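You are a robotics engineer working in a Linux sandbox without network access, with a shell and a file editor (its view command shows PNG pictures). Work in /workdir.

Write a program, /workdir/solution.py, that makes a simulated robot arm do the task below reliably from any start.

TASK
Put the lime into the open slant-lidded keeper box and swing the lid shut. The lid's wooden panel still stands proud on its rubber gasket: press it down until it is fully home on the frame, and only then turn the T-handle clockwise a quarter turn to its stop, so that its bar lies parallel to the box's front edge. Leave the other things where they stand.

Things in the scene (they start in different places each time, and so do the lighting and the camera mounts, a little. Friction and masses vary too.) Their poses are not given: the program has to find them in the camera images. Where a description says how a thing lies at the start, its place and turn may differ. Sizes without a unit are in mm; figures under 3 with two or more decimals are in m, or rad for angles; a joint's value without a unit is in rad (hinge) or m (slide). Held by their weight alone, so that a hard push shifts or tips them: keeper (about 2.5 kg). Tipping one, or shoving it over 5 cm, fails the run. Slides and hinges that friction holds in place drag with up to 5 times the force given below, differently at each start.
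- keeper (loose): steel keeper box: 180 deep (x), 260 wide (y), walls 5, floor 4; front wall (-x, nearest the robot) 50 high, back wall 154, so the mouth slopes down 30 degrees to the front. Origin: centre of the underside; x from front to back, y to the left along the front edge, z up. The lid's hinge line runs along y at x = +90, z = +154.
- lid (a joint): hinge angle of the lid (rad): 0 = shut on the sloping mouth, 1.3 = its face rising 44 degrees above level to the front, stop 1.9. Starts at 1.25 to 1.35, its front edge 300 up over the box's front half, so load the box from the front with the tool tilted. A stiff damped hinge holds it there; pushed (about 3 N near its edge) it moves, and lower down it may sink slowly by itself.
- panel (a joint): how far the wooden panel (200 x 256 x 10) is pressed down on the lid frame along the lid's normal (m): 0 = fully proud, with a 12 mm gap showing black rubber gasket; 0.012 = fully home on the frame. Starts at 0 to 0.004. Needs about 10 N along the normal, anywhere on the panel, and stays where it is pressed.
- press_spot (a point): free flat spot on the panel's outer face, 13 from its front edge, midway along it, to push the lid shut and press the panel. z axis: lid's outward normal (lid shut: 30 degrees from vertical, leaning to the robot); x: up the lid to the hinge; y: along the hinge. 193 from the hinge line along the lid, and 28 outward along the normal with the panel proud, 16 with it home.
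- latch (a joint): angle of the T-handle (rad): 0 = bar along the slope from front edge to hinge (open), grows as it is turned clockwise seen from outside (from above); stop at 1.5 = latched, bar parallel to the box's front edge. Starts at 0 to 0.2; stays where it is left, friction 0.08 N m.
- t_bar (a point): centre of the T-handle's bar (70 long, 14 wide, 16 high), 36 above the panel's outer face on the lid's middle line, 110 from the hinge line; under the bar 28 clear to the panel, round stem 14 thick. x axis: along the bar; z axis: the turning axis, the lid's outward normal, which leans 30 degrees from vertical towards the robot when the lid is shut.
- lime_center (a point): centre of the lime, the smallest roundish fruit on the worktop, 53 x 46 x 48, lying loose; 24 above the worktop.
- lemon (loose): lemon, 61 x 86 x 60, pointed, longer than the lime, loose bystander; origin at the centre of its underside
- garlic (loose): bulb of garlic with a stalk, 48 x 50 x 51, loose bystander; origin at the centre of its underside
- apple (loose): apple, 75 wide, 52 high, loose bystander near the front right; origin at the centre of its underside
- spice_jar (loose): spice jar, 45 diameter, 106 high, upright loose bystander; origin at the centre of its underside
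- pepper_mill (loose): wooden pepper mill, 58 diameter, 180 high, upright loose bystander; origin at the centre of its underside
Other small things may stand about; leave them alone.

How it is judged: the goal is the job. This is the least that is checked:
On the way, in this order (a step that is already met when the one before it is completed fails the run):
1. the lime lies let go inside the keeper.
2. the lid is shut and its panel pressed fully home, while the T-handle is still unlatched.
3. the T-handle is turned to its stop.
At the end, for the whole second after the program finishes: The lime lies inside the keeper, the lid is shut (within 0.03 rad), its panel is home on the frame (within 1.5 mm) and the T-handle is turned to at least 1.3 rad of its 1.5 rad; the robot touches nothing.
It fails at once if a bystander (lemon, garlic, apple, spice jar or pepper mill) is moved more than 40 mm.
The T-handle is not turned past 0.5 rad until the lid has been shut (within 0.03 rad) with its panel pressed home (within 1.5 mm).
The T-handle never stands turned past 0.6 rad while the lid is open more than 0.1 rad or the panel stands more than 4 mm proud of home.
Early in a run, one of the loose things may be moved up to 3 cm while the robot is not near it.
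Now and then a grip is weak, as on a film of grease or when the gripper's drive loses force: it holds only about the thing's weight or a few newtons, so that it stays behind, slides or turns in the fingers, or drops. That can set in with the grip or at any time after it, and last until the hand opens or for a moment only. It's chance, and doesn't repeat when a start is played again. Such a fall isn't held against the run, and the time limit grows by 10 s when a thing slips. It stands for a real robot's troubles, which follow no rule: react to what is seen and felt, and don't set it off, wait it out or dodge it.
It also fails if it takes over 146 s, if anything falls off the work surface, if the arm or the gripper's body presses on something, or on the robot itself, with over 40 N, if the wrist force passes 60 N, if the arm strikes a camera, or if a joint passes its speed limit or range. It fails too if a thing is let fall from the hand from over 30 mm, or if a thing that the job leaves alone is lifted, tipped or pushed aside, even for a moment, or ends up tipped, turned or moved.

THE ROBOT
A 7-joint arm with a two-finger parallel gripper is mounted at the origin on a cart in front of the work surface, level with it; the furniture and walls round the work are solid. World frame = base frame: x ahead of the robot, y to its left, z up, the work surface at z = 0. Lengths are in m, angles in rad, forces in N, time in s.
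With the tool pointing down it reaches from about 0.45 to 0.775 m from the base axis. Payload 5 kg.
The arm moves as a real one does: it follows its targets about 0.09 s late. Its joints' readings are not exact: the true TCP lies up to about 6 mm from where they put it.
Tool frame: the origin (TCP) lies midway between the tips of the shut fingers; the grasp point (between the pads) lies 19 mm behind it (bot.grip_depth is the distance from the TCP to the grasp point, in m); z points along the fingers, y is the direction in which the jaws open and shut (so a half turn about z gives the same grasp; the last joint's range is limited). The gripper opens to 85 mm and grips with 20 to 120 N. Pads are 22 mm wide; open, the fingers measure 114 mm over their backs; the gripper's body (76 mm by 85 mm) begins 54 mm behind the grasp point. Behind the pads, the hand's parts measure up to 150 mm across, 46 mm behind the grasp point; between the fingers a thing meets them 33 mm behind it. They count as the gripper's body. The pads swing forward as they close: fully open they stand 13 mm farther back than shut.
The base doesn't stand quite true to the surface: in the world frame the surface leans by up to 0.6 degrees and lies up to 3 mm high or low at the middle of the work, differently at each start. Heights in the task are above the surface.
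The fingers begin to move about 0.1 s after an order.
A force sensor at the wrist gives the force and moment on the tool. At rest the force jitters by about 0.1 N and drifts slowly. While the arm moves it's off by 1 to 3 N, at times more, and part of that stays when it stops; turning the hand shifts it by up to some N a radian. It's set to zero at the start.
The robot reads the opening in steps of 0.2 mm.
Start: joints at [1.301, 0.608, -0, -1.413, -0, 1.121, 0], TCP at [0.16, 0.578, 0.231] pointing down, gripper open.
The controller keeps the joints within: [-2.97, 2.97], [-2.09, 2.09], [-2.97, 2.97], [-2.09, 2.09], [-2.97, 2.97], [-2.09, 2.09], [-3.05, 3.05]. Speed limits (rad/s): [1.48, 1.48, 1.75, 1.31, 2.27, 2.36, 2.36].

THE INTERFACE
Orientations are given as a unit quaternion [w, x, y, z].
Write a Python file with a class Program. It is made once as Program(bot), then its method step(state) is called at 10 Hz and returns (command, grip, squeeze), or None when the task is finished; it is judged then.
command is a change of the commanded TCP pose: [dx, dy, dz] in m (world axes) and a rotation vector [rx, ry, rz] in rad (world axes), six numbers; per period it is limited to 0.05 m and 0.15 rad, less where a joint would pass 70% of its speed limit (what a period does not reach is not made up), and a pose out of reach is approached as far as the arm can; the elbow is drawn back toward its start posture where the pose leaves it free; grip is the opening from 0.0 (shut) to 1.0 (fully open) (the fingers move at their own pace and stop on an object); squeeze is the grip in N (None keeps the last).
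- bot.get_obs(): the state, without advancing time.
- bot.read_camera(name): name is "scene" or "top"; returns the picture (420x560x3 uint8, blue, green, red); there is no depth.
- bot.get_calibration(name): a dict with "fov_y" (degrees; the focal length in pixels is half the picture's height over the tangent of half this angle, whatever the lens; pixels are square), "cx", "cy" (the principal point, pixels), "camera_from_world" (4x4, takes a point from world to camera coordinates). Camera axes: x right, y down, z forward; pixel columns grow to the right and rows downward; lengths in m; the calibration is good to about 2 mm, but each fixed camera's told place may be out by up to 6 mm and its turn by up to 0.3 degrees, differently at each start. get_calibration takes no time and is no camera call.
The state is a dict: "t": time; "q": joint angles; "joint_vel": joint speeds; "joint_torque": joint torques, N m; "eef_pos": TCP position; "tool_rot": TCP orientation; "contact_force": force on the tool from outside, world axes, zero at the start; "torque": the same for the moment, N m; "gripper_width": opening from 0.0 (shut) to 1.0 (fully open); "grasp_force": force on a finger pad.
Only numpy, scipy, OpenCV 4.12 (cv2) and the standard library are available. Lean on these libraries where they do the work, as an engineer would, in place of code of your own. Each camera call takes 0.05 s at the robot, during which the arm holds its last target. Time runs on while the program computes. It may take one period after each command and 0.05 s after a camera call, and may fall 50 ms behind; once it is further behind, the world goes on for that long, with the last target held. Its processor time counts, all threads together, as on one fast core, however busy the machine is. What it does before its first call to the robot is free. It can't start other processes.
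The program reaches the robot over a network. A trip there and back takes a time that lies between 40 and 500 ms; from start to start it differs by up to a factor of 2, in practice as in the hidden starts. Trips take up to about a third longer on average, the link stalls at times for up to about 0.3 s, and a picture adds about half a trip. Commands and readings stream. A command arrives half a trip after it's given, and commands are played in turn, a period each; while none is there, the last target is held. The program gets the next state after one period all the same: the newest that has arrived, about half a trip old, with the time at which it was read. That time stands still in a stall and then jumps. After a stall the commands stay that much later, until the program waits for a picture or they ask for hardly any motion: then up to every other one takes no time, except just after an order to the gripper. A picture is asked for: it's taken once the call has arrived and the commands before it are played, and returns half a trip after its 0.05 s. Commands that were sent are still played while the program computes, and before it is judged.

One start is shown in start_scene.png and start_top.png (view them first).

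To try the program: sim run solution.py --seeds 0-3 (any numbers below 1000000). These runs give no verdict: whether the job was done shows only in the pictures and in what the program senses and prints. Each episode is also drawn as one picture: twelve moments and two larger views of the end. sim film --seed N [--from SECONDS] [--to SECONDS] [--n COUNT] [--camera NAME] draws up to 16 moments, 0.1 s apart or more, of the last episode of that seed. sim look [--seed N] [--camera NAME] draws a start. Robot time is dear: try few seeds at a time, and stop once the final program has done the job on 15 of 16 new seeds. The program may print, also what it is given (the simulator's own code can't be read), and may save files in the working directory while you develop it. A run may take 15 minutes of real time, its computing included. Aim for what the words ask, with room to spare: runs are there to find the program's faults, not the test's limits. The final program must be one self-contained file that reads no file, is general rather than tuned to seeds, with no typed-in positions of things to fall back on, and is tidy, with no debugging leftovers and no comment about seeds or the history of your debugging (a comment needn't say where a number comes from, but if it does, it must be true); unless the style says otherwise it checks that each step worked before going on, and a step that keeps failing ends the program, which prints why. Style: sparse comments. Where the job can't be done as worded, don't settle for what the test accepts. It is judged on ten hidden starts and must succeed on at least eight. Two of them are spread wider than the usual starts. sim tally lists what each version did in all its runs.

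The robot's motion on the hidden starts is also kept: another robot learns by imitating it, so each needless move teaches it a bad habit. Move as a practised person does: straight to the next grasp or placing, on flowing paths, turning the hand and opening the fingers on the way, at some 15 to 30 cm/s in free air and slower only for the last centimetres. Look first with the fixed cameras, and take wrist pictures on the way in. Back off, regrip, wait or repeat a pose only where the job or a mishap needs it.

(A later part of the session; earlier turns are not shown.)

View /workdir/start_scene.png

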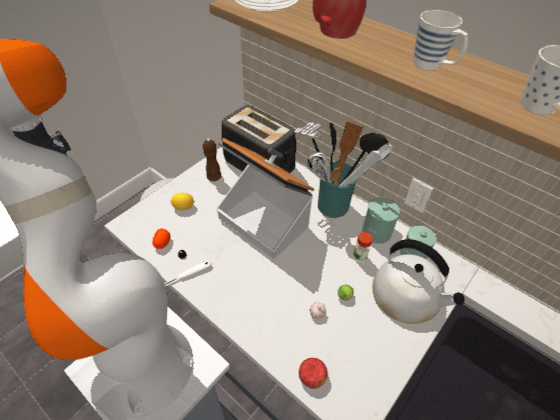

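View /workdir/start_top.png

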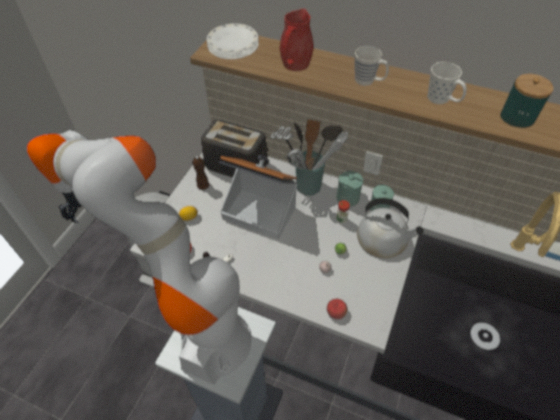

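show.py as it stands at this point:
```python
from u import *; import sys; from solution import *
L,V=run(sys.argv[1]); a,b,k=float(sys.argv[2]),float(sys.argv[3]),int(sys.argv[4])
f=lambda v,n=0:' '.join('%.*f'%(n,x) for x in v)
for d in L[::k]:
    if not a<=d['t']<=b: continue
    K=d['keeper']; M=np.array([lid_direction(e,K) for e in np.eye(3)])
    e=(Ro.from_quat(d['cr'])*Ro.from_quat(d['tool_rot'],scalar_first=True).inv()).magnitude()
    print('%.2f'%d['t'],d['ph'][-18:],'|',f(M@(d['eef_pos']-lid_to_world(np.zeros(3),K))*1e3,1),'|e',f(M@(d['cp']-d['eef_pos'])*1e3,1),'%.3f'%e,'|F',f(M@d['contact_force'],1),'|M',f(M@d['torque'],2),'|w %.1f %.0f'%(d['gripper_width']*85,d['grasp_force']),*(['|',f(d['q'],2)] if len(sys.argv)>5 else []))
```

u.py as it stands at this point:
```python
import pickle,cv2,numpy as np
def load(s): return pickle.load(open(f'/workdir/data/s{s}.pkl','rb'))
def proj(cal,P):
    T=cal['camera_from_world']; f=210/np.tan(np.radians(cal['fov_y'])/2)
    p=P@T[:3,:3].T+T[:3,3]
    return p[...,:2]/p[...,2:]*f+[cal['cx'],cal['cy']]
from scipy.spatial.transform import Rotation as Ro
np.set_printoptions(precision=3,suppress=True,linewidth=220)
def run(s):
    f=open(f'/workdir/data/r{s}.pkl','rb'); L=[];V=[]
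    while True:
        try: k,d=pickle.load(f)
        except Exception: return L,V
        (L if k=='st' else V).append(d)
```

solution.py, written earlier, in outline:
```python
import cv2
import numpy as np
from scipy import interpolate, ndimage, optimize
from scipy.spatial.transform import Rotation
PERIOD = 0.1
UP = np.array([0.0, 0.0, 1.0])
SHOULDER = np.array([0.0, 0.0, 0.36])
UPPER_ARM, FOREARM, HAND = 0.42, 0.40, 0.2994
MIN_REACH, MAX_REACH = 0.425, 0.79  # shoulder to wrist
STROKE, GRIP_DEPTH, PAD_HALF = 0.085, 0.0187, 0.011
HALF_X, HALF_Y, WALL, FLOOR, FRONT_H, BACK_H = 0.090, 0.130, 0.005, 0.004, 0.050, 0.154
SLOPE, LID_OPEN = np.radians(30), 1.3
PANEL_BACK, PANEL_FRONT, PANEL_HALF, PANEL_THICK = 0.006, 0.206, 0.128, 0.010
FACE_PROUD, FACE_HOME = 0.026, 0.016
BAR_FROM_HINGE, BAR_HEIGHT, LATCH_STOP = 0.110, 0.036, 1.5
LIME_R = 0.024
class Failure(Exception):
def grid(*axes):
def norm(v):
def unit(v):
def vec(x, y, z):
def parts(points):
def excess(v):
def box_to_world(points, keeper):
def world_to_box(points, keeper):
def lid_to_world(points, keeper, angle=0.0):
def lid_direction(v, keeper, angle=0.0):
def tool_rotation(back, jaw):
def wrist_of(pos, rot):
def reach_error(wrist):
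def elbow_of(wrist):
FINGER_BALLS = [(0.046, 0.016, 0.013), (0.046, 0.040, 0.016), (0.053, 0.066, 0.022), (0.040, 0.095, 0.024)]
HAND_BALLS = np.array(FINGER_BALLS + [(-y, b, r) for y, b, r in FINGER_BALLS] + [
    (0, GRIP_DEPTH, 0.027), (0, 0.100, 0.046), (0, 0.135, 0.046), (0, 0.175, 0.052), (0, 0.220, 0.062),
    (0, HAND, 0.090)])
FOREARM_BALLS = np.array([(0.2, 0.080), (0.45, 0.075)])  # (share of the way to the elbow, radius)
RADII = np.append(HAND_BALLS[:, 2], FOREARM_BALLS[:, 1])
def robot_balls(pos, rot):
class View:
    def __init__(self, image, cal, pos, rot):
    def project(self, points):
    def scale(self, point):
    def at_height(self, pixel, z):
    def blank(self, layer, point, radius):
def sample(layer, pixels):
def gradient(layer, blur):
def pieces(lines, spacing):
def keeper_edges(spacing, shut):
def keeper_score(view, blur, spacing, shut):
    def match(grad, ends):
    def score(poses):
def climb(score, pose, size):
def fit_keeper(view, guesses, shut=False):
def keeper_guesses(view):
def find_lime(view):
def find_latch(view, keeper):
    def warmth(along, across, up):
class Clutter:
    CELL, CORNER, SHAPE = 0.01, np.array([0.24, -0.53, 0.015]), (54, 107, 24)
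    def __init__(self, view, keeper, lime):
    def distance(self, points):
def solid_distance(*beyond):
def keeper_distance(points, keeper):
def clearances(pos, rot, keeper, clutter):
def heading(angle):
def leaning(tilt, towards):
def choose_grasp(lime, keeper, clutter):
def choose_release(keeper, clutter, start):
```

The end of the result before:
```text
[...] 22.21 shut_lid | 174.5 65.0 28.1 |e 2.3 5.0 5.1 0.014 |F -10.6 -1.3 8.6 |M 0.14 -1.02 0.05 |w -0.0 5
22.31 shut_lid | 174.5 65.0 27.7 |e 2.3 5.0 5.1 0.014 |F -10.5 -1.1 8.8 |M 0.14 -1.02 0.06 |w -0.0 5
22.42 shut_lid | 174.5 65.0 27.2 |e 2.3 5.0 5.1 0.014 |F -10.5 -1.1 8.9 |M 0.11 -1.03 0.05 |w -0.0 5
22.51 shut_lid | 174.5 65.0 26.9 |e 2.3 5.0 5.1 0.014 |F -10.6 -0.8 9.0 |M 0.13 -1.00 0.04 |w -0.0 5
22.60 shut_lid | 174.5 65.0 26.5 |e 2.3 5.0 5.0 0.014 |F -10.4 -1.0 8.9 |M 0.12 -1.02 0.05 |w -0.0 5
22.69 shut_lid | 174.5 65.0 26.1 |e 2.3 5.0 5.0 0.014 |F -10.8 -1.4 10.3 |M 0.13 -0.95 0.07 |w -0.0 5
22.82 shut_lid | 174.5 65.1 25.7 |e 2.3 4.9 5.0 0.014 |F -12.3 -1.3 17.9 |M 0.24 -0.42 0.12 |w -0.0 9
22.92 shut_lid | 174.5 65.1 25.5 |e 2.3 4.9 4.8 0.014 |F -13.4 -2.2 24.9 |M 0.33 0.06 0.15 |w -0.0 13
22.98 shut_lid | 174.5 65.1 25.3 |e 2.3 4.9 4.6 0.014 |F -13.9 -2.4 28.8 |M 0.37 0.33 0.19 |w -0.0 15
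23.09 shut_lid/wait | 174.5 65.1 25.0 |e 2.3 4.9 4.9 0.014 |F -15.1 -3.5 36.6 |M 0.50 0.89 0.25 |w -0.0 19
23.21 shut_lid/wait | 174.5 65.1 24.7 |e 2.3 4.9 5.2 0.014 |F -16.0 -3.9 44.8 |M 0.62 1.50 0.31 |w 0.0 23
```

```bash
cd /workdir; python3 show.py 1 5 19 4 q; python3 show.py 1 19 50 1 q | awk 'NR%2==0'; python3 - <<'E'
from u import *
ims=[]
for s in (0,1):
    L,V=run(s); print(L[-1]['lag'],len(V))
    ims+=[v['im'] for v in V[2:]]
ims+=[ims[0]*0]*(-len(ims)%4)
cv2.imwrite('a.png',np.vstack([np.hstack(ims[i:i+4]) for i in range(0,len(ims),4)]))
E
```

View /workdir/pics/film_28_1.png

View /workdir/a.png

```text
5.07 e/pick_lime/follow | 261.4 -248.9 73.9 |e 11.4 -0.1 -19.8 0.000 |F 0.4 0.2 0.7 |M -0.01 0.01 -0.00 |w 85.1 0 | -0.06 0.60 -0.34 -1.96 0.32 0.64 -0.44
5.46 e/pick_lime/follow | 268.0 -249.0 62.2 |e 27.1 0.0 -46.8 0.000 |F 0.2 0.3 0.8 |M -0.01 0.02 0.00 |w 85.1 0 | -0.08 0.62 -0.32 -1.96 0.32 0.61 -0.44
5.87 ck_lime/close_hand | 290.6 -249.0 23.1 |e 10.7 0.0 -18.5 0.000 |F 0.3 0.4 0.0 |M -0.01 0.02 -0.01 |w 85.1 0 | -0.13 0.72 -0.25 -1.96 0.34 0.51 -0.46
6.26 ck_lime/close_hand | 301.3 -249.0 4.8 |e 0.0 0.0 -0.2 0.000 |F 1.0 0.8 0.2 |M 0.01 0.00 0.01 |w 85.1 0 | -0.15 0.76 -0.22 -1.95 0.35 0.47 -0.46
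6.66 ck_lime/close_hand | 301.2 -249.0 4.7 |e 0.2 -0.0 -0.1 0.000 |F -4.5 2.7 13.8 |M -0.35 0.41 -0.23 |w 42.8 28 | -0.15 0.76 -0.22 -1.95 0.35 0.47 -0.46
7.08 /place_lime/follow | 301.2 -249.0 4.7 |e -20.4 9.4 26.6 0.150 |F -4.7 2.7 13.8 |M -0.33 0.40 -0.21 |w 42.8 28 | -0.15 0.76 -0.22 -1.95 0.35 0.47 -0.46
7.46 /place_lime/follow | 287.4 -243.9 23.8 |e -28.9 28.1 24.6 0.410 |F -0.2 -0.2 0.7 |M 0.04 0.02 -0.01 |w 42.8 31 | -0.17 0.70 -0.20 -1.97 0.31 0.49 -0.51
7.87 /place_lime/follow | 263.4 -221.6 45.3 |e -31.4 46.7 17.1 0.401 |F 1.2 0.3 -0.2 |M 0.08 0.12 0.06 |w 42.8 31 | -0.31 0.61 -0.03 -2.00 0.26 0.50 -0.79
8.27 /place_lime/follow | 241.0 -189.9 57.7 |e -38.3 71.9 7.1 0.163 |F 2.0 -1.2 -0.6 |M 0.26 0.18 0.13 |w 42.8 31 | -0.46 0.57 0.16 -2.01 0.25 0.54 -1.09
9.69 /place_lime/follow | 198.8 -110.9 63.5 |e -3.3 6.5 -1.4 0.034 |F 0.7 0.0 -0.7 |M 0.27 0.27 0.16 |w 42.8 31 | -0.44 0.54 0.27 -2.03 0.39 0.54 -1.01
10.09 /place_lime/follow | 197.2 -107.6 62.8 |e -18.3 57.3 -26.7 0.159 |F 0.5 -0.3 -0.7 |M 0.32 0.26 0.17 |w 42.8 31 | -0.45 0.54 0.28 -2.03 0.40 0.53 -1.03
10.48 /place_lime/follow | 182.1 -60.7 43.8 |e -37.9 42.1 -59.9 0.211 |F -0.3 -0.6 -0.2 |M 0.39 0.32 0.23 |w 42.8 31 | -0.51 0.61 0.42 -2.04 0.48 0.46 -1.18
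10.88 /place_lime/follow | 152.6 -23.8 -5.1 |e -41.7 25.3 -68.0 0.238 |F 1.2 0.2 -0.2 |M 0.35 0.52 0.23 |w 42.8 31 | -0.57 0.77 0.62 -2.06 0.57 0.13 -1.30
11.28 me/place_lime/wait | 116.6 -2.3 -61.0 |e -7.8 7.9 -30.5 0.059 |F 0.5 0.7 -0.5 |M 0.33 0.68 0.19 |w 42.8 31 | -0.63 1.02 0.79 -2.02 0.40 -0.22 -1.33
11.69 load_lime | 109.0 5.6 -91.4 |e -0.4 -0.4 2.1 0.001 |F 1.2 -0.1 -0.9 |M 0.32 0.76 0.19 |w 42.8 31 | -0.58 1.11 0.77 -1.98 0.23 -0.31 -1.22
12.08 load_lime | 108.9 5.5 -90.9 |e 27.4 -22.2 64.3 0.218 |F 0.9 -0.2 -0.9 |M 0.28 0.68 0.18 |w 72.2 0 | -0.56 1.09 0.73 -1.98 0.15 -0.30 -1.11
12.47 load_lime | 124.1 -9.1 -44.9 |e 57.6 -36.7 89.7 0.439 |F 0.9 0.2 0.5 |M 0.27 0.57 0.17 |w 72.2 0 | -0.57 0.91 0.70 -2.04 0.19 -0.13 -0.97
12.88 load_lime | 173.1 -39.0 24.4 |e 12.8 -18.4 125.5 0.402 |F 0.4 -0.3 -1.1 |M 0.33 0.33 0.20 |w 72.2 0 | -0.53 0.66 0.54 -2.05 0.30 0.30 -0.76
13.29 load_lime | 186.2 -57.6 128.1 |e -57.2 1.9 100.7 0.318 |F -0.1 0.5 0.1 |M 0.28 0.09 0.18 |w 15.5 0 | -0.37 0.40 0.33 -2.01 0.24 0.76 -0.40
13.68 load_lime | 150.9 -54.6 216.2 |e -128.9 -12.3 28.6 0.364 |F 0.4 -0.4 0.3 |M 0.16 0.04 0.10 |w 0.0 0 | -0.25 0.23 0.25 -1.90 0.16 1.06 0.02
14.07 load_lime | 49.6 -63.9 243.9 |e -64.3 -6.6 -38.0 0.321 |F 0.3 0.4 1.0 |M 0.10 0.28 0.05 |w 0.0 0 | -0.18 0.13 0.23 -1.82 0.11 0.95 0.17
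14.47 shut_lid/follow | -11.8 -70.9 219.7 |e -3.7 0.9 -33.7 0.162 |F 0.8 1.4 0.5 |M 0.02 0.33 -0.01 |w 0.0 0 | -0.11 0.23 0.22 -1.69 -0.02 0.90 0.06
15.45 shut_lid/follow | -16.1 -70.1 186.1 |e 29.6 0.1 -2.3 0.042 |F 0.6 -0.0 0.5 |M 0.01 0.25 0.01 |w 0.0 0 | -0.07 0.35 0.21 -1.59 -0.07 0.97 -0.03
15.86 shut_lid/follow | 4.9 -70.0 184.4 |e 47.4 -0.0 -9.8 0.064 |F 0.4 0.3 0.8 |M -0.00 0.20 0.00 |w 0.0 0 | -0.05 0.34 0.18 -1.63 -0.06 0.97 -0.03
16.27 shut_lid/follow | 42.9 -70.0 177.4 |e 45.1 0.0 -20.3 0.066 |F -3.8 1.1 -1.6 |M 0.03 -0.78 -0.00 |w -0.0 2 | -0.04 0.33 0.15 -1.70 -0.05 0.96 -0.04
16.67 shut_lid/follow | 79.6 -70.0 161.8 |e 39.4 0.0 -29.8 0.066 |F -2.8 -0.8 1.1 |M 0.10 -0.50 0.02 |w -0.0 2 | -0.02 0.34 0.13 -1.76 -0.05 0.93 -0.05
17.07 shut_lid/follow | 112.8 -70.1 137.9 |e 31.9 0.1 -36.5 0.050 |F 1.1 -0.7 5.0 |M 0.15 0.66 0.07 |w -0.0 2 | -0.00 0.39 0.11 -1.80 -0.05 0.90 -0.05
17.48 shut_lid/follow | 139.4 -70.0 108.0 |e 26.7 0.0 -40.2 0.001 |F 0.6 -0.0 4.1 |M 0.02 0.55 0.02 |w -0.0 2 | 0.02 0.46 0.09 -1.81 -0.05 0.87 -0.04
17.87 shut_lid/follow | 161.2 -70.0 76.0 |e 15.4 0.0 -35.3 0.001 |F -3.8 0.1 2.0 |M 0.00 -0.47 0.00 |w -0.0 1 | 0.03 0.52 0.08 -1.85 -0.05 0.77 -0.04
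18.27 shut_lid | 175.4 -70.0 43.8 |e 1.4 -0.0 -5.1 0.000 |F -2.4 0.4 1.6 |M -0.00 -0.27 -0.01 |w -0.0 1 | 0.04 0.59 0.06 -1.85 -0.06 0.70 -0.04
18.68 shut_lid | 176.7 -70.0 39.1 |e 0.1 -0.0 -2.0 0.000 |F -0.7 0.1 2.2 |M -0.01 -0.04 -0.01 |w -0.0 1 | 0.04 0.60 0.06 -1.84 -0.05 0.70 -0.04
19.18 shut_lid | 176.9 -70.0 37.1 |e -0.1 -0.0 -2.0 0.000 |F 1.0 -0.0 3.0 |M -0.03 0.35 -0.02 |w -0.0 1 | 0.05 0.61 0.05 -1.84 -0.04 0.69 -0.05
19.37 shut_lid | 177.0 -70.0 36.4 |e -0.2 -0.0 -2.0 0.001 |F 1.6 -0.2 2.7 |M -0.01 0.51 -0.02 |w -0.0 1 | 0.05 0.61 0.05 -1.84 -0.04 0.69 -0.05
19.57 shut_lid | 177.0 -70.0 35.6 |e -0.3 -0.0 -2.1 0.001 |F 2.3 -0.0 3.0 |M -0.04 0.67 -0.03 |w -0.0 1 | 0.05 0.61 0.04 -1.84 -0.04 0.69 -0.05
19.77 shut_lid | 177.1 -70.0 34.8 |e -0.3 -0.0 -2.1 0.001 |F 3.5 -0.0 2.9 |M -0.02 0.81 -0.00 |w -0.0 1 | 0.06 0.61 0.04 -1.84 -0.04 0.69 -0.05
19.97 shut_lid | 177.1 -70.0 34.0 |e -0.4 -0.0 -2.1 0.001 |F 3.0 0.4 2.9 |M -0.02 0.79 -0.01 |w -0.0 1 | 0.06 0.62 0.04 -1.84 -0.04 0.69 -0.06
20.17 shut_lid | 177.1 -70.0 33.2 |e -0.4 -0.0 -2.1 0.001 |F 3.5 0.3 2.9 |M -0.02 0.82 -0.02 |w -0.0 1 | 0.06 0.62 0.04 -1.84 -0.03 0.69 -0.06
20.38 shut_lid | 177.1 -70.0 32.4 |e -0.4 -0.0 -2.1 0.001 |F 3.2 0.0 3.0 |M -0.02 0.79 -0.02 |w -0.0 1 | 0.06 0.62 0.04 -1.84 -0.03 0.69 -0.06
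20.57 shut_lid | 177.2 -70.0 31.6 |e -0.4 -0.0 -2.1 0.001 |F 3.1 0.0 2.9 |M -0.02 0.78 -0.01 |w -0.0 1 | 0.06 0.62 0.03 -1.83 -0.03 0.69 -0.06
20.77 shut_lid | 177.1 -70.0 30.8 |e -0.4 -0.0 -2.1 0.001 |F 2.9 -0.2 3.4 |M 0.01 0.78 -0.02 |w -0.0 1 | 0.07 0.62 0.03 -1.83 -0.03 0.69 -0.06
20.97 shut_lid | 177.2 -70.0 30.0 |e -0.4 -0.0 -2.1 0.001 |F 3.1 0.1 3.0 |M -0.02 0.83 -0.01 |w -0.0 1 | 0.07 0.62 0.03 -1.83 -0.03 0.69 -0.06
21.16 shut_lid | 177.2 -70.0 29.2 |e -0.4 -0.0 -2.1 0.001 |F 3.0 -0.1 2.9 |M -0.01 0.80 -0.02 |w -0.0 1 | 0.07 0.63 0.03 -1.83 -0.03 0.68 -0.06
21.37 shut_lid | 177.2 -70.0 28.4 |e -0.4 -0.0 -2.1 0.001 |F 2.8 0.2 2.9 |M -0.02 0.79 -0.01 |w -0.0 1 | 0.07 0.63 0.03 -1.83 -0.02 0.68 -0.07
21.57 shut_lid | 177.2 -70.0 27.7 |e -0.4 -0.0 -2.2 0.001 |F 2.7 0.1 9.8 |M -0.03 1.38 -0.03 |w -0.0 5 | 0.07 0.63 0.02 -1.83 -0.02 0.68 -0.07
21.77 shut_lid | 177.2 -70.0 26.9 |e -0.4 -0.0 -2.2 0.001 |F 2.5 0.2 9.4 |M -0.03 1.40 -0.02 |w -0.0 5 | 0.07 0.63 0.02 -1.83 -0.02 0.68 -0.07
21.97 shut_lid | 177.2 -70.0 26.1 |e -0.4 -0.0 -2.2 0.001 |F 2.9 0.5 9.6 |M -0.04 1.39 -0.04 |w -0.0 5 | 0.07 0.63 0.02 -1.83 -0.02 0.68 -0.07
22.17 shut_lid | 177.2 -70.0 25.3 |e -0.4 -0.0 -2.2 0.001 |F 2.5 0.5 9.6 |M -0.05 1.39 -0.02 |w -0.0 5 | 0.07 0.64 0.02 -1.83 -0.02 0.68 -0.07
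22.36 shut_lid | 177.2 -70.0 24.5 |e -0.4 -0.0 -2.2 0.001 |F 2.5 0.4 9.7 |M -0.06 1.41 -0.03 |w -0.0 5 | 0.08 0.64 0.02 -1.83 -0.02 0.68 -0.07
22.57 shut_lid | 177.2 -70.0 23.7 |e -0.4 -0.0 -2.2 0.001 |F 2.6 1.0 9.9 |M -0.05 1.39 -0.03 |w -0.0 5 | 0.08 0.64 0.02 -1.82 -0.02 0.68 -0.07
22.77 shut_lid | 177.2 -70.0 22.9 |e -0.4 -0.0 -2.2 0.001 |F 2.3 0.6 9.6 |M -0.05 1.38 -0.04 |w -0.0 5 | 0.08 0.64 0.02 -1.82 -0.02 0.68 -0.07
22.97 shut_lid | 177.2 -70.0 22.1 |e -0.4 -0.0 -2.2 0.001 |F 2.5 0.9 9.7 |M -0.06 1.39 -0.02 |w -0.0 5 | 0.08 0.64 0.01 -1.82 -0.01 0.68 -0.07
23.18 shut_lid | 177.2 -70.0 21.3 |e -0.4 -0.0 -2.2 0.001 |F 2.5 0.8 9.7 |M -0.05 1.41 -0.03 |w -0.0 5 | 0.08 0.65 0.01 -1.82 -0.01 0.68 -0.07
23.37 shut_lid | 177.2 -70.0 20.5 |e -0.4 -0.0 -2.2 0.001 |F 2.6 0.4 9.7 |M -0.09 1.39 -0.03 |w -0.0 5 | 0.08 0.65 0.01 -1.82 -0.01 0.68 -0.07
23.57 shut_lid | 177.2 -70.0 19.7 |e -0.4 -0.0 -2.2 0.001 |F 2.3 0.7 10.3 |M -0.06 1.42 -0.02 |w -0.0 5 | 0.08 0.65 0.01 -1.82 -0.01 0.68 -0.07
23.74 shut_lid | 177.1 -70.0 19.1 |e -0.3 0.0 -2.4 0.001 |F -0.5 -0.1 18.7 |M 0.06 1.72 0.03 |w -0.0 9 | 0.08 0.65 0.01 -1.82 -0.01 0.67 -0.08
23.97 shut_lid/wait | 176.9 -70.1 18.4 |e -0.1 0.1 -2.1 0.001 |F -4.7 -0.3 30.9 |M 0.15 2.26 0.09 |w -0.0 15 | 0.08 0.65 0.01 -1.82 -0.01 0.67 -0.08
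24.17 shut_lid/wait | 176.7 -70.1 17.7 |e 0.1 0.1 -1.4 0.001 |F -7.6 -0.8 42.4 |M 0.24 2.75 0.13 |w -0.0 21 | 0.08 0.65 0.01 -1.81 -0.01 0.67 -0.08
24.37 shut_lid/wait | 176.5 -70.2 17.2 |e 0.3 0.2 -0.9 0.001 |F -11.0 -1.2 52.2 |M 0.30 3.15 0.17 |w -0.0 26 | 0.08 0.66 0.01 -1.81 -0.01 0.67 -0.08
24.57 shut_lid/wait | 176.4 -70.2 17.1 |e 0.3 0.2 -0.8 0.001 |F -10.6 -1.4 52.5 |M 0.30 3.15 0.16 |w -0.0 26 | 0.08 0.66 0.01 -1.81 -0.01 0.67 -0.08
24.76 turn_handle | 176.4 -70.2 17.1 |e -0.1 0.2 0.8 0.002 |F -10.7 -1.2 52.6 |M 0.29 3.15 0.18 |w -0.0 26 | 0.08 0.66 0.01 -1.81 -0.01 0.67 -0.08
24.97 turn_handle | 176.4 -70.2 17.1 |e -4.7 0.7 16.6 0.072 |F -10.8 -1.1 52.6 |M 0.29 3.17 0.15 |w -0.0 26 | 0.08 0.66 0.01 -1.81 -0.01 0.67 -0.08
25.15 turn_handle | 176.4 -70.2 17.3 |e -9.2 1.9 30.0 0.241 |F -9.1 -1.5 46.4 |M 0.34 2.85 0.18 |w -0.0 23 | 0.08 0.66 0.01 -1.81 -0.01 0.67 -0.08
25.38 turn_handle | 174.2 -69.8 26.0 |e -10.3 2.8 30.0 0.389 |F 1.2 0.4 -0.4 |M 0.02 0.02 0.01 |w 0.0 0 | 0.09 0.63 0.01 -1.82 -0.02 0.69 -0.10
25.54 turn_handle | 169.8 -69.1 39.8 |e -8.6 3.4 22.8 0.456 |F 0.8 -0.4 -0.3 |M -0.02 0.02 -0.01 |w 0.0 0 | 0.09 0.60 0.02 -1.83 -0.06 0.70 -0.16
25.77 turn_handle | 165.3 -67.6 52.5 |e -6.7 3.3 15.6 0.430 |F 0.4 0.7 0.5 |M -0.04 0.01 -0.02 |w 26.9 0 | 0.10 0.57 0.04 -1.85 -0.13 0.71 -0.28
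25.98 turn_handle | 162.3 -66.3 59.9 |e -6.1 3.5 12.8 0.430 |F 0.4 0.4 -0.3 |M -0.09 0.01 -0.05 |w 51.0 0 | 0.11 0.54 0.05 -1.86 -0.19 0.71 -0.38
26.16 turn_handle | 159.9 -65.0 65.3 |e -5.9 3.8 11.5 0.444 |F 0.2 -0.1 -0.0 |M -0.14 0.06 -0.06 |w 51.0 0 | 0.12 0.52 0.07 -1.88 -0.25 0.70 -0.48
26.38 turn_handle | 157.2 -63.5 70.8 |e -5.5 3.9 9.7 0.430 |F 0.5 0.2 -0.4 |M -0.16 0.10 -0.09 |w 51.0 0 | 0.13 0.50 0.08 -1.91 -0.31 0.68 -0.60
26.57 turn_handle | 154.9 -61.9 75.1 |e -5.4 4.1 8.6 0.430 |F 0.4 0.2 -0.3 |M -0.16 0.11 -0.09 |w 51.0 0 | 0.13 0.48 0.09 -1.93 -0.36 0.66 -0.72
26.76 turn_handle | 152.8 -60.4 78.6 |e -5.6 4.6 8.1 0.444 |F -0.3 0.2 0.3 |M -0.18 0.15 -0.10 |w 51.0 0 | 0.13 0.46 0.11 -1.95 -0.41 0.64 -0.83
26.95 turn_handle | 150.7 -58.8 81.9 |e -5.8 5.0 7.5 0.452 |F -0.4 1.0 0.4 |M -0.18 0.19 -0.09 |w 51.0 0 | 0.13 0.44 0.13 -1.98 -0.45 0.61 -0.94
27.17 turn_handle | 148.3 -56.8 85.3 |e -5.7 5.3 6.5 0.437 |F -0.2 0.5 0.2 |M -0.20 0.23 -0.09 |w 51.0 0 | 0.12 0.42 0.14 -2.01 -0.50 0.57 -1.08
27.38 turn_handle | 145.9 -54.7 88.3 |e -5.9 5.7 5.8 0.430 |F -0.1 0.8 0.1 |M -0.20 0.27 -0.11 |w 51.0 0 | 0.11 0.40 0.16 -2.04 -0.54 0.53 -1.23
27.57 turn_handle | 143.6 -52.5 90.8 |e -6.2 6.4 5.2 0.430 |F -0.7 0.8 0.0 |M -0.18 0.30 -0.11 |w 51.0 0 | 0.09 0.38 0.17 -2.06 -0.56 0.49 -1.38
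27.77 turn_handle | 141.2 -50.2 93.0 |e -6.9 7.5 4.7 0.437 |F 0.1 0.7 -0.0 |M -0.15 0.36 -0.09 |w 51.0 0 | 0.07 0.37 0.19 -2.08 -0.58 0.46 -1.53
27.97 turn_handle | 136.5 -47.3 94.4 |e -5.7 8.8 4.7 0.437 |F -0.1 0.9 0.0 |M -0.11 0.36 -0.09 |w 51.0 0 | 0.03 0.36 0.23 -2.09 -0.59 0.43 -1.71
28.16 turn_handle | 130.1 -44.2 95.0 |e -4.1 11.6 5.0 0.445 |F -0.3 1.5 -0.1 |M -0.08 0.39 -0.08 |w 51.0 0 | -0.03 0.36 0.29 -2.09 -0.59 0.41 -1.88
28.35 turn_handle | 124.6 -40.5 95.8 |e -9.9 23.7 2.0 0.421 |F -0.8 0.5 -0.3 |M -0.08 0.40 -0.05 |w 51.0 0 | -0.11 0.36 0.36 -2.09 -0.59 0.40 -2.06
28.57 turn_handle | 119.4 -34.9 96.9 |e -14.7 33.6 -5.6 0.222 |F -0.4 0.4 0.4 |M -0.04 0.43 -0.03 |w 51.0 0 | -0.19 0.36 0.44 -2.09 -0.58 0.38 -2.29
28.77 turn_handle/follow | 112.6 -26.0 96.7 |e -8.6 26.0 -6.8 0.060 |F -0.5 -0.2 1.1 |M 0.04 0.49 -0.01 |w 51.0 0 | -0.24 0.37 0.50 -2.08 -0.56 0.38 -2.47
29.49 turn_handle/follow | 95.1 0.4 87.9 |e 9.9 -0.4 -6.2 0.007 |F -0.1 1.0 -0.1 |M -0.01 0.43 -0.02 |w 51.0 0 | -0.15 0.40 0.46 -2.02 -0.55 0.41 -2.49
29.70 turn_handle/follow | 95.1 0.3 87.5 |e 11.8 -0.3 -21.7 0.007 |F -0.0 1.2 -0.2 |M -0.00 0.44 -0.02 |w 51.0 0 | -0.14 0.40 0.45 -2.02 -0.55 0.40 -2.50
29.89 turn_handle/follow | 95.7 0.4 82.5 |e 13.2 -0.4 -32.5 0.007 |F -0.7 1.0 0.3 |M -0.01 0.41 -0.03 |w 51.0 0 | -0.11 0.41 0.42 -2.02 -0.53 0.39 -2.51
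30.09 turn_handle/follow | 97.4 0.4 68.6 |e 12.5 -0.4 -27.0 0.007 |F -0.1 1.5 0.0 |M -0.01 0.43 -0.02 |w 51.0 0 | -0.07 0.44 0.37 -2.01 -0.55 0.36 -2.49
30.29 _handle/close_hand | 99.3 0.4 53.1 |e 10.7 -0.4 -12.1 0.007 |F -0.4 0.8 0.7 |M 0.00 0.45 -0.04 |w 51.0 0 | -0.03 0.48 0.33 -2.00 -0.56 0.33 -2.48
30.49 _handle/close_hand | 100.8 0.4 41.3 |e 9.2 -0.4 -0.3 0.007 |F -0.3 1.3 -1.0 |M -0.00 0.42 -0.04 |w 51.0 0 | 0.00 0.50 0.29 -1.99 -0.57 0.31 -2.47
30.68 _handle/close_hand | 101.2 0.4 38.3 |e 8.8 -0.4 2.7 0.007 |F -0.3 1.4 -0.2 |M 0.00 0.44 -0.03 |w 51.0 0 | 0.01 0.51 0.28 -1.99 -0.57 0.30 -2.47
30.90 _handle/close_hand | 101.2 -0.1 38.3 |e 8.8 0.1 2.7 0.008 |F -1.8 -4.1 4.0 |M 0.91 0.23 0.17 |w 21.6 2 | 0.01 0.51 0.28 -1.99 -0.56 0.30 -2.48
31.09 turn_handle/follow | 101.0 0.3 38.3 |e 9.0 -0.3 2.7 0.009 |F -2.2 -0.8 6.6 |M 0.43 0.28 0.24 |w 13.3 40 | 0.01 0.51 0.28 -1.99 -0.56 0.30 -2.48
31.30 turn_handle/follow | 101.0 0.3 38.3 |e 9.0 -0.3 2.7 0.064 |F -2.1 -1.0 6.5 |M 0.42 0.29 0.24 |w 13.3 40 | 0.01 0.51 0.28 -1.99 -0.56 0.30 -2.48
31.49 turn_handle/follow | 101.0 0.3 38.3 |e 9.0 -0.3 2.7 0.174 |F -1.6 -0.7 6.7 |M 0.39 0.30 0.25 |w 13.3 41 | 0.01 0.51 0.28 -1.99 -0.56 0.30 -2.48
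31.69 turn_handle/follow | 101.0 0.2 38.3 |e 9.0 -0.2 2.7 0.256 |F -1.4 -2.2 6.4 |M 0.66 0.25 0.33 |w 13.3 42 | 0.02 0.51 0.27 -1.99 -0.55 0.30 -2.45
31.89 turn_handle/follow | 101.0 0.0 38.3 |e 9.0 -0.0 2.7 0.285 |F -2.2 -3.9 6.5 |M 0.93 0.13 0.38 |w 13.3 42 | 0.04 0.51 0.25 -1.99 -0.52 0.30 -2.39
32.10 turn_handle/follow | 100.9 0.2 38.3 |e 9.1 -0.2 2.7 0.283 |F -1.6 -2.2 4.8 |M 0.41 0.01 0.33 |w 13.3 43 | 0.06 0.50 0.22 -1.99 -0.47 0.29 -2.31
32.29 turn_handle/follow | 101.0 0.3 38.3 |e 9.0 -0.3 2.7 0.288 |F -1.6 -1.3 4.4 |M 0.06 -0.01 0.30 |w 13.3 43 | 0.09 0.50 0.18 -1.99 -0.41 0.28 -2.26
32.48 turn_handle/follow | 101.0 0.4 38.3 |e 9.0 -0.4 2.7 0.298 |F -0.6 -0.1 3.2 |M -0.23 -0.03 0.26 |w 13.3 44 | 0.12 0.50 0.15 -1.99 -0.35 0.28 -2.20
32.67 turn_handle/follow | 101.0 0.4 38.2 |e 9.0 -0.4 2.8 0.303 |F -0.1 0.9 1.9 |M -0.48 -0.00 0.23 |w 13.3 45 | 0.14 0.50 0.11 -1.99 -0.29 0.27 -2.14
32.89 turn_handle/follow | 101.1 0.5 38.2 |e 8.9 -0.5 2.8 0.289 |F 0.6 2.2 0.3 |M -0.77 0.02 0.19 |w 13.3 47 | 0.17 0.50 0.08 -1.99 -0.23 0.27 -2.07
33.09 turn_handle/follow | 101.2 0.6 38.2 |e 8.8 -0.6 2.8 0.289 |F 2.0 1.9 0.1 |M -0.90 0.14 0.21 |w 13.3 47 | 0.19 0.50 0.05 -1.99 -0.18 0.27 -2.00
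33.27 turn_handle/follow | 101.2 0.6 38.2 |e 8.8 -0.6 2.8 0.298 |F 2.0 2.8 -2.2 |M -1.07 0.15 0.21 |w 13.3 49 | 0.21 0.50 0.03 -1.99 -0.14 0.27 -1.93
33.50 turn_handle/follow | 101.4 0.6 38.2 |e 8.6 -0.6 2.8 0.284 |F 3.2 3.6 -2.9 |M -1.20 0.27 0.20 |w 13.3 51 | 0.23 0.49 0.00 -1.99 -0.09 0.26 -1.84
33.69 turn_handle/follow | 101.4 0.7 38.2 |e 8.6 -0.7 2.8 0.264 |F 2.7 4.2 -2.7 |M -1.22 0.24 0.17 |w 13.3 52 | 0.25 0.49 -0.02 -1.99 -0.04 0.26 -1.77
33.88 turn_handle/follow | 101.4 0.7 38.2 |e 8.6 -0.7 2.8 0.182 |F 3.3 3.6 -1.4 |M -1.32 0.16 0.20 |w 13.3 54 | 0.27 0.49 -0.04 -1.99 -0.00 0.26 -1.70
34.09 turn_handle/wait | 101.4 0.7 38.2 |e 8.6 -0.7 2.8 0.064 |F 4.1 3.3 -0.5 |M -1.18 0.29 0.21 |w 13.3 55 | 0.29 0.50 -0.06 -1.99 0.04 0.26 -1.62
34.29 turn_handle/wait | 101.4 0.7 38.2 |e 8.6 -0.7 2.8 0.011 |F 3.8 3.2 -1.0 |M -1.18 0.25 0.21 |w 13.3 56 | 0.29 0.50 -0.07 -1.99 0.06 0.26 -1.58
34.48 turn_handle/wait | 101.4 0.7 38.2 |e 8.6 -0.7 2.8 0.008 |F 3.9 3.1 -0.8 |M -1.17 0.24 0.21 |w 13.3 56 | 0.29 0.50 -0.07 -1.99 0.06 0.26 -1.57
34.70 turn_handle/wait | 101.4 0.6 38.2 |e 8.6 -0.6 2.8 0.008 |F 3.8 3.2 -0.7 |M -1.17 0.26 0.21 |w 13.3 56 | 0.29 0.50 -0.07 -1.99 0.05 0.26 -1.57
34.90 turn_handle/wait | 101.4 0.6 38.2 |e 8.6 -0.6 2.8 0.008 |F 3.9 2.6 -0.9 |M -1.03 0.24 0.22 |w 13.3 56 | 0.29 0.50 -0.07 -1.99 0.05 0.26 -1.57
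35.09 turn_handle/follow | 101.3 0.4 38.2 |e 8.3 -0.4 3.8 0.007 |F -0.5 0.3 0.4 |M -0.00 0.40 -0.01 |w 24.1 0 | 0.29 0.50 -0.07 -1.99 0.05 0.26 -1.57
35.29 turn_handle/follow | 101.2 0.4 38.2 |e 3.7 -0.4 16.0 0.007 |F -0.1 0.7 0.4 |M 0.01 0.44 0.02 |w 50.8 0 | 0.29 0.50 -0.07 -1.99 0.05 0.26 -1.57
35.49 turn_handle/follow | 101.1 0.4 38.4 |e -5.5 -0.4 39.1 0.007 |F -0.2 0.4 0.2 |M -0.02 0.42 0.02 |w 51.0 0 | 0.29 0.49 -0.07 -1.99 0.05 0.26 -1.57
35.70 turn_handle/follow | 98.6 0.4 45.0 |e -12.1 -0.4 55.9 0.007 |F -0.5 -0.1 0.1 |M 0.00 0.43 0.01 |w 51.0 0 | 0.29 0.48 -0.07 -1.99 0.05 0.28 -1.57
35.89 turn_handle/follow | 91.3 0.4 63.5 |e -9.5 -0.4 49.6 0.007 |F 0.1 0.2 0.4 |M 0.01 0.43 -0.01 |w 51.0 0 | 0.30 0.43 -0.08 -1.99 0.04 0.32 -1.56
36.09  | 81.8 0.4 87.5 |e -0.4 -0.4 26.6 0.007 |F 0.5 0.5 -0.4 |M -0.02 0.43 0.00 |w 51.0 0 | 0.30 0.38 -0.08 -1.99 0.03 0.38 -1.55
6 6
5 8
```

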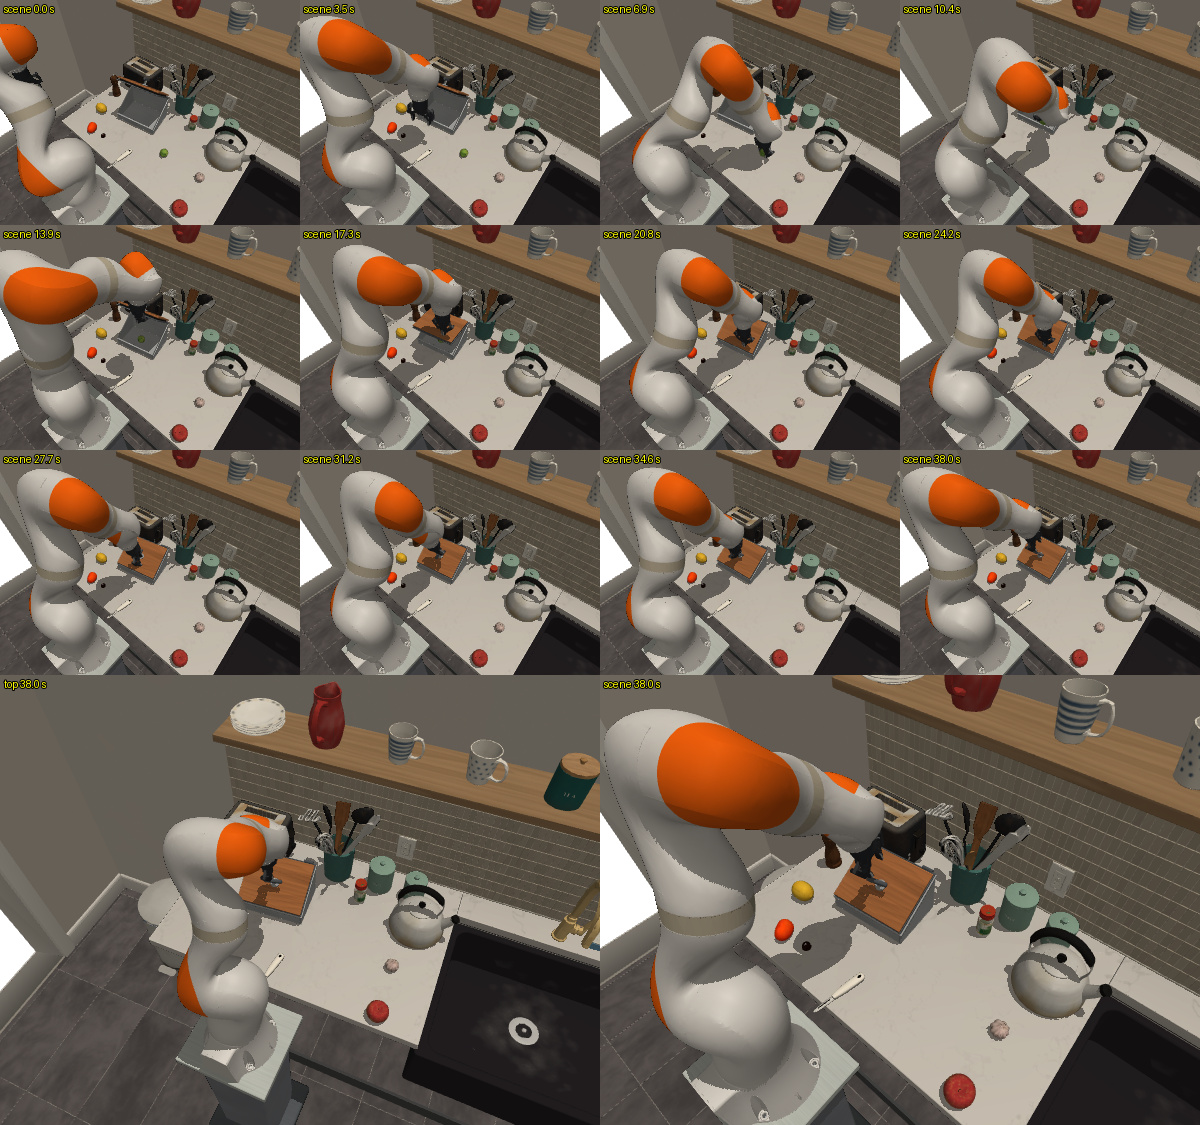

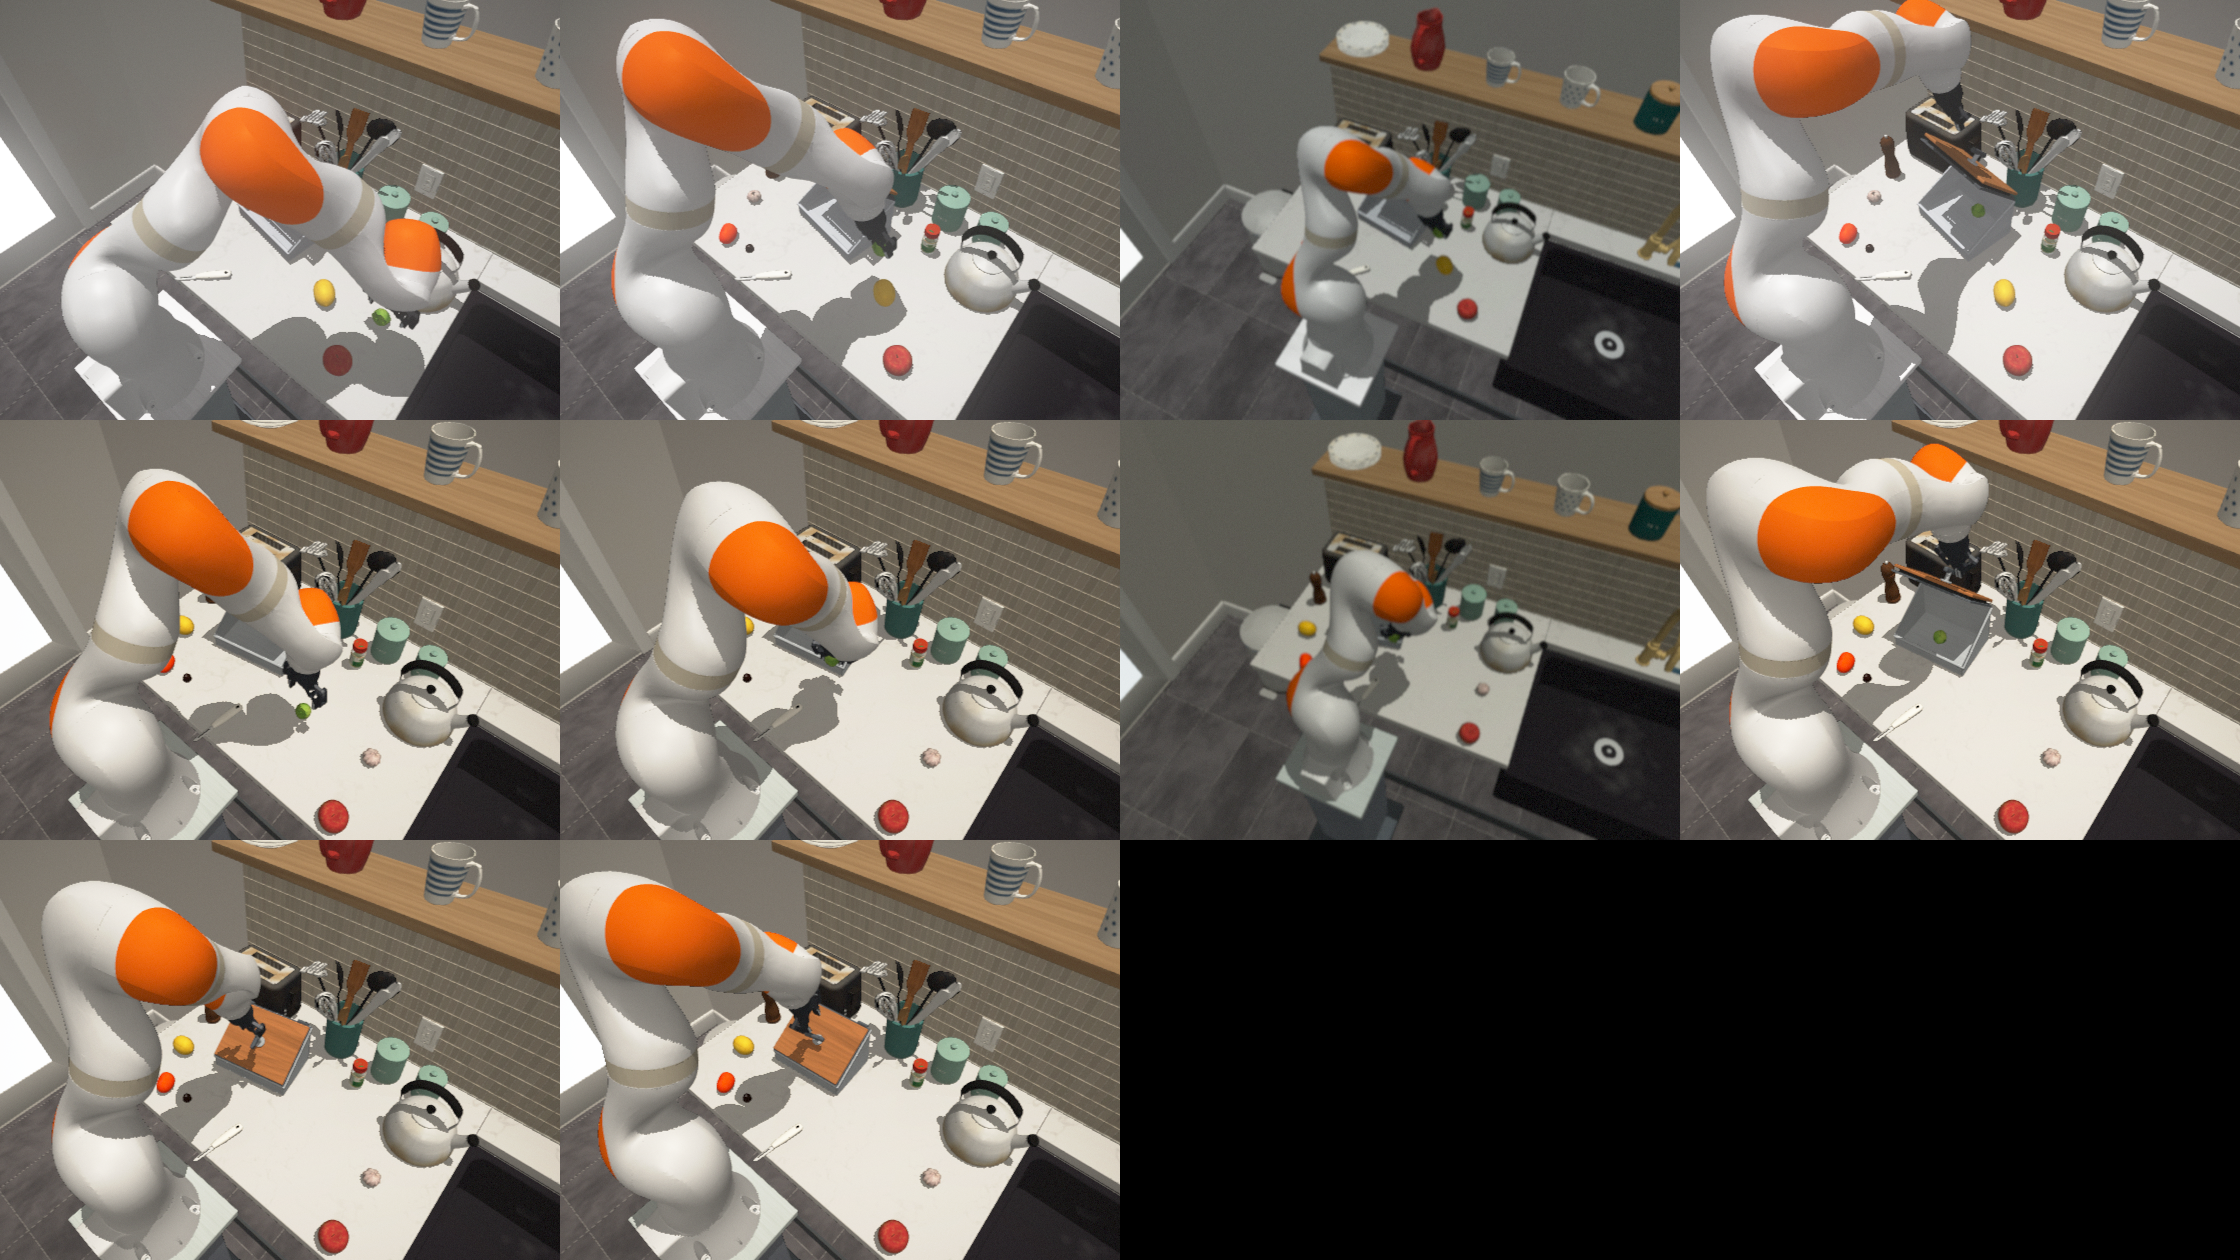

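```bash
cd /workdir; cat > t4.py <<'E'
from u import *; from solution import *
for s in (0,1):
    L,V=run(s); print('lime',L[1]['lime'],[d['lime'] for d in L if 'close' in d['ph']][0],'K',L[1]['keeper'])
    K=L[1]['keeper']-V[2]['shift']
    for v in V[2:]:
        if v['cam']!='scene': continue
        w=View(v['im'],v['cal'],v['pos'],Ro.from_quat(v['rot'])); shut=v['t']>25
        sh=np.arange(-.036,.037,.008); k=K*[1,1,1,not shut]
        p,sc=fit_keeper(w,grid(sh,sh,(-.06,0,.06),[0])+k,shut)
        print(s,v['t'],((p-k)*1e3).round(),round(sc,3),keeper_score(w,.6,.008,shut)(np.array([k,k+[.02,0,0,0],k+[0,.02,0,0]])),find_lime(w),find_latch(w,p) if shut else '')
L,V=run(1)
cv2.imwrite('a.png',np.hstack([cv2.resize(v['im'][140:270,195:325],None,fx=6,fy=6,interpolation=cv2.INTER_CUBIC) for v in V[-2:]]))
E
python3 t4.py
```

View /workdir/a.png

```text
lime [ 0.459 -0.4    0.024] [ 0.469 -0.389  0.024] K [ 0.572  0.044 -0.202  1.351]
0 5.6 [-30. -42. -10. 113.] 0.062 [0.034 0.008 0.021] (array([ 0.466, -0.387,  0.024]), np.float64(0.7991802600115262)) 
0 9.9583 [ -1.  -1. -10. 175.] 0.218 [0.205 0.122 0.153] (array([ 0.538, -0.125,  0.024]), np.float64(0.24549744404238397)) 
0 16.4 [ 1.  0.  3. -8.] 0.406 [0.4   0.177 0.248] (array([0.628, 0.027, 0.024]), np.float64(0.7960043638272115)) 
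lime [ 0.432 -0.15   0.024] [ 0.432 -0.15   0.024] K [0.558 0.126 0.179 1.334]
1 4.2667 [-1.  2.  4. 19.] 0.201 [0.196 0.031 0.159] (array([ 0.435, -0.152,  0.024]), np.float64(0.870781038552301)) 
1 8.575 [-29. -22.   4.  30.] 0.139 [0.152 0.03  0.114] (array([0.512, 0.038, 0.024]), np.float64(0.5857393193406769)) 
1 14.475 [  3.   1.  -1. -14.] 0.48 [0.469 0.156 0.284] (array([0.563, 0.132, 0.024]), np.float64(0.8539485525967998)) 
1 28.7667 [  8.   3.  -4. -45.] 0.488 [0.331 0.155 0.231] (None, 0.0) (np.float64(-0.10000000000000009), np.float32(0.17211339))
1 36.0917 [  11.   11. -106.  -21.] 0.486 [0.23  0.135 0.193] (None, 0.0) (np.float64(1.659999999999999), np.float32(0.19732487))
```

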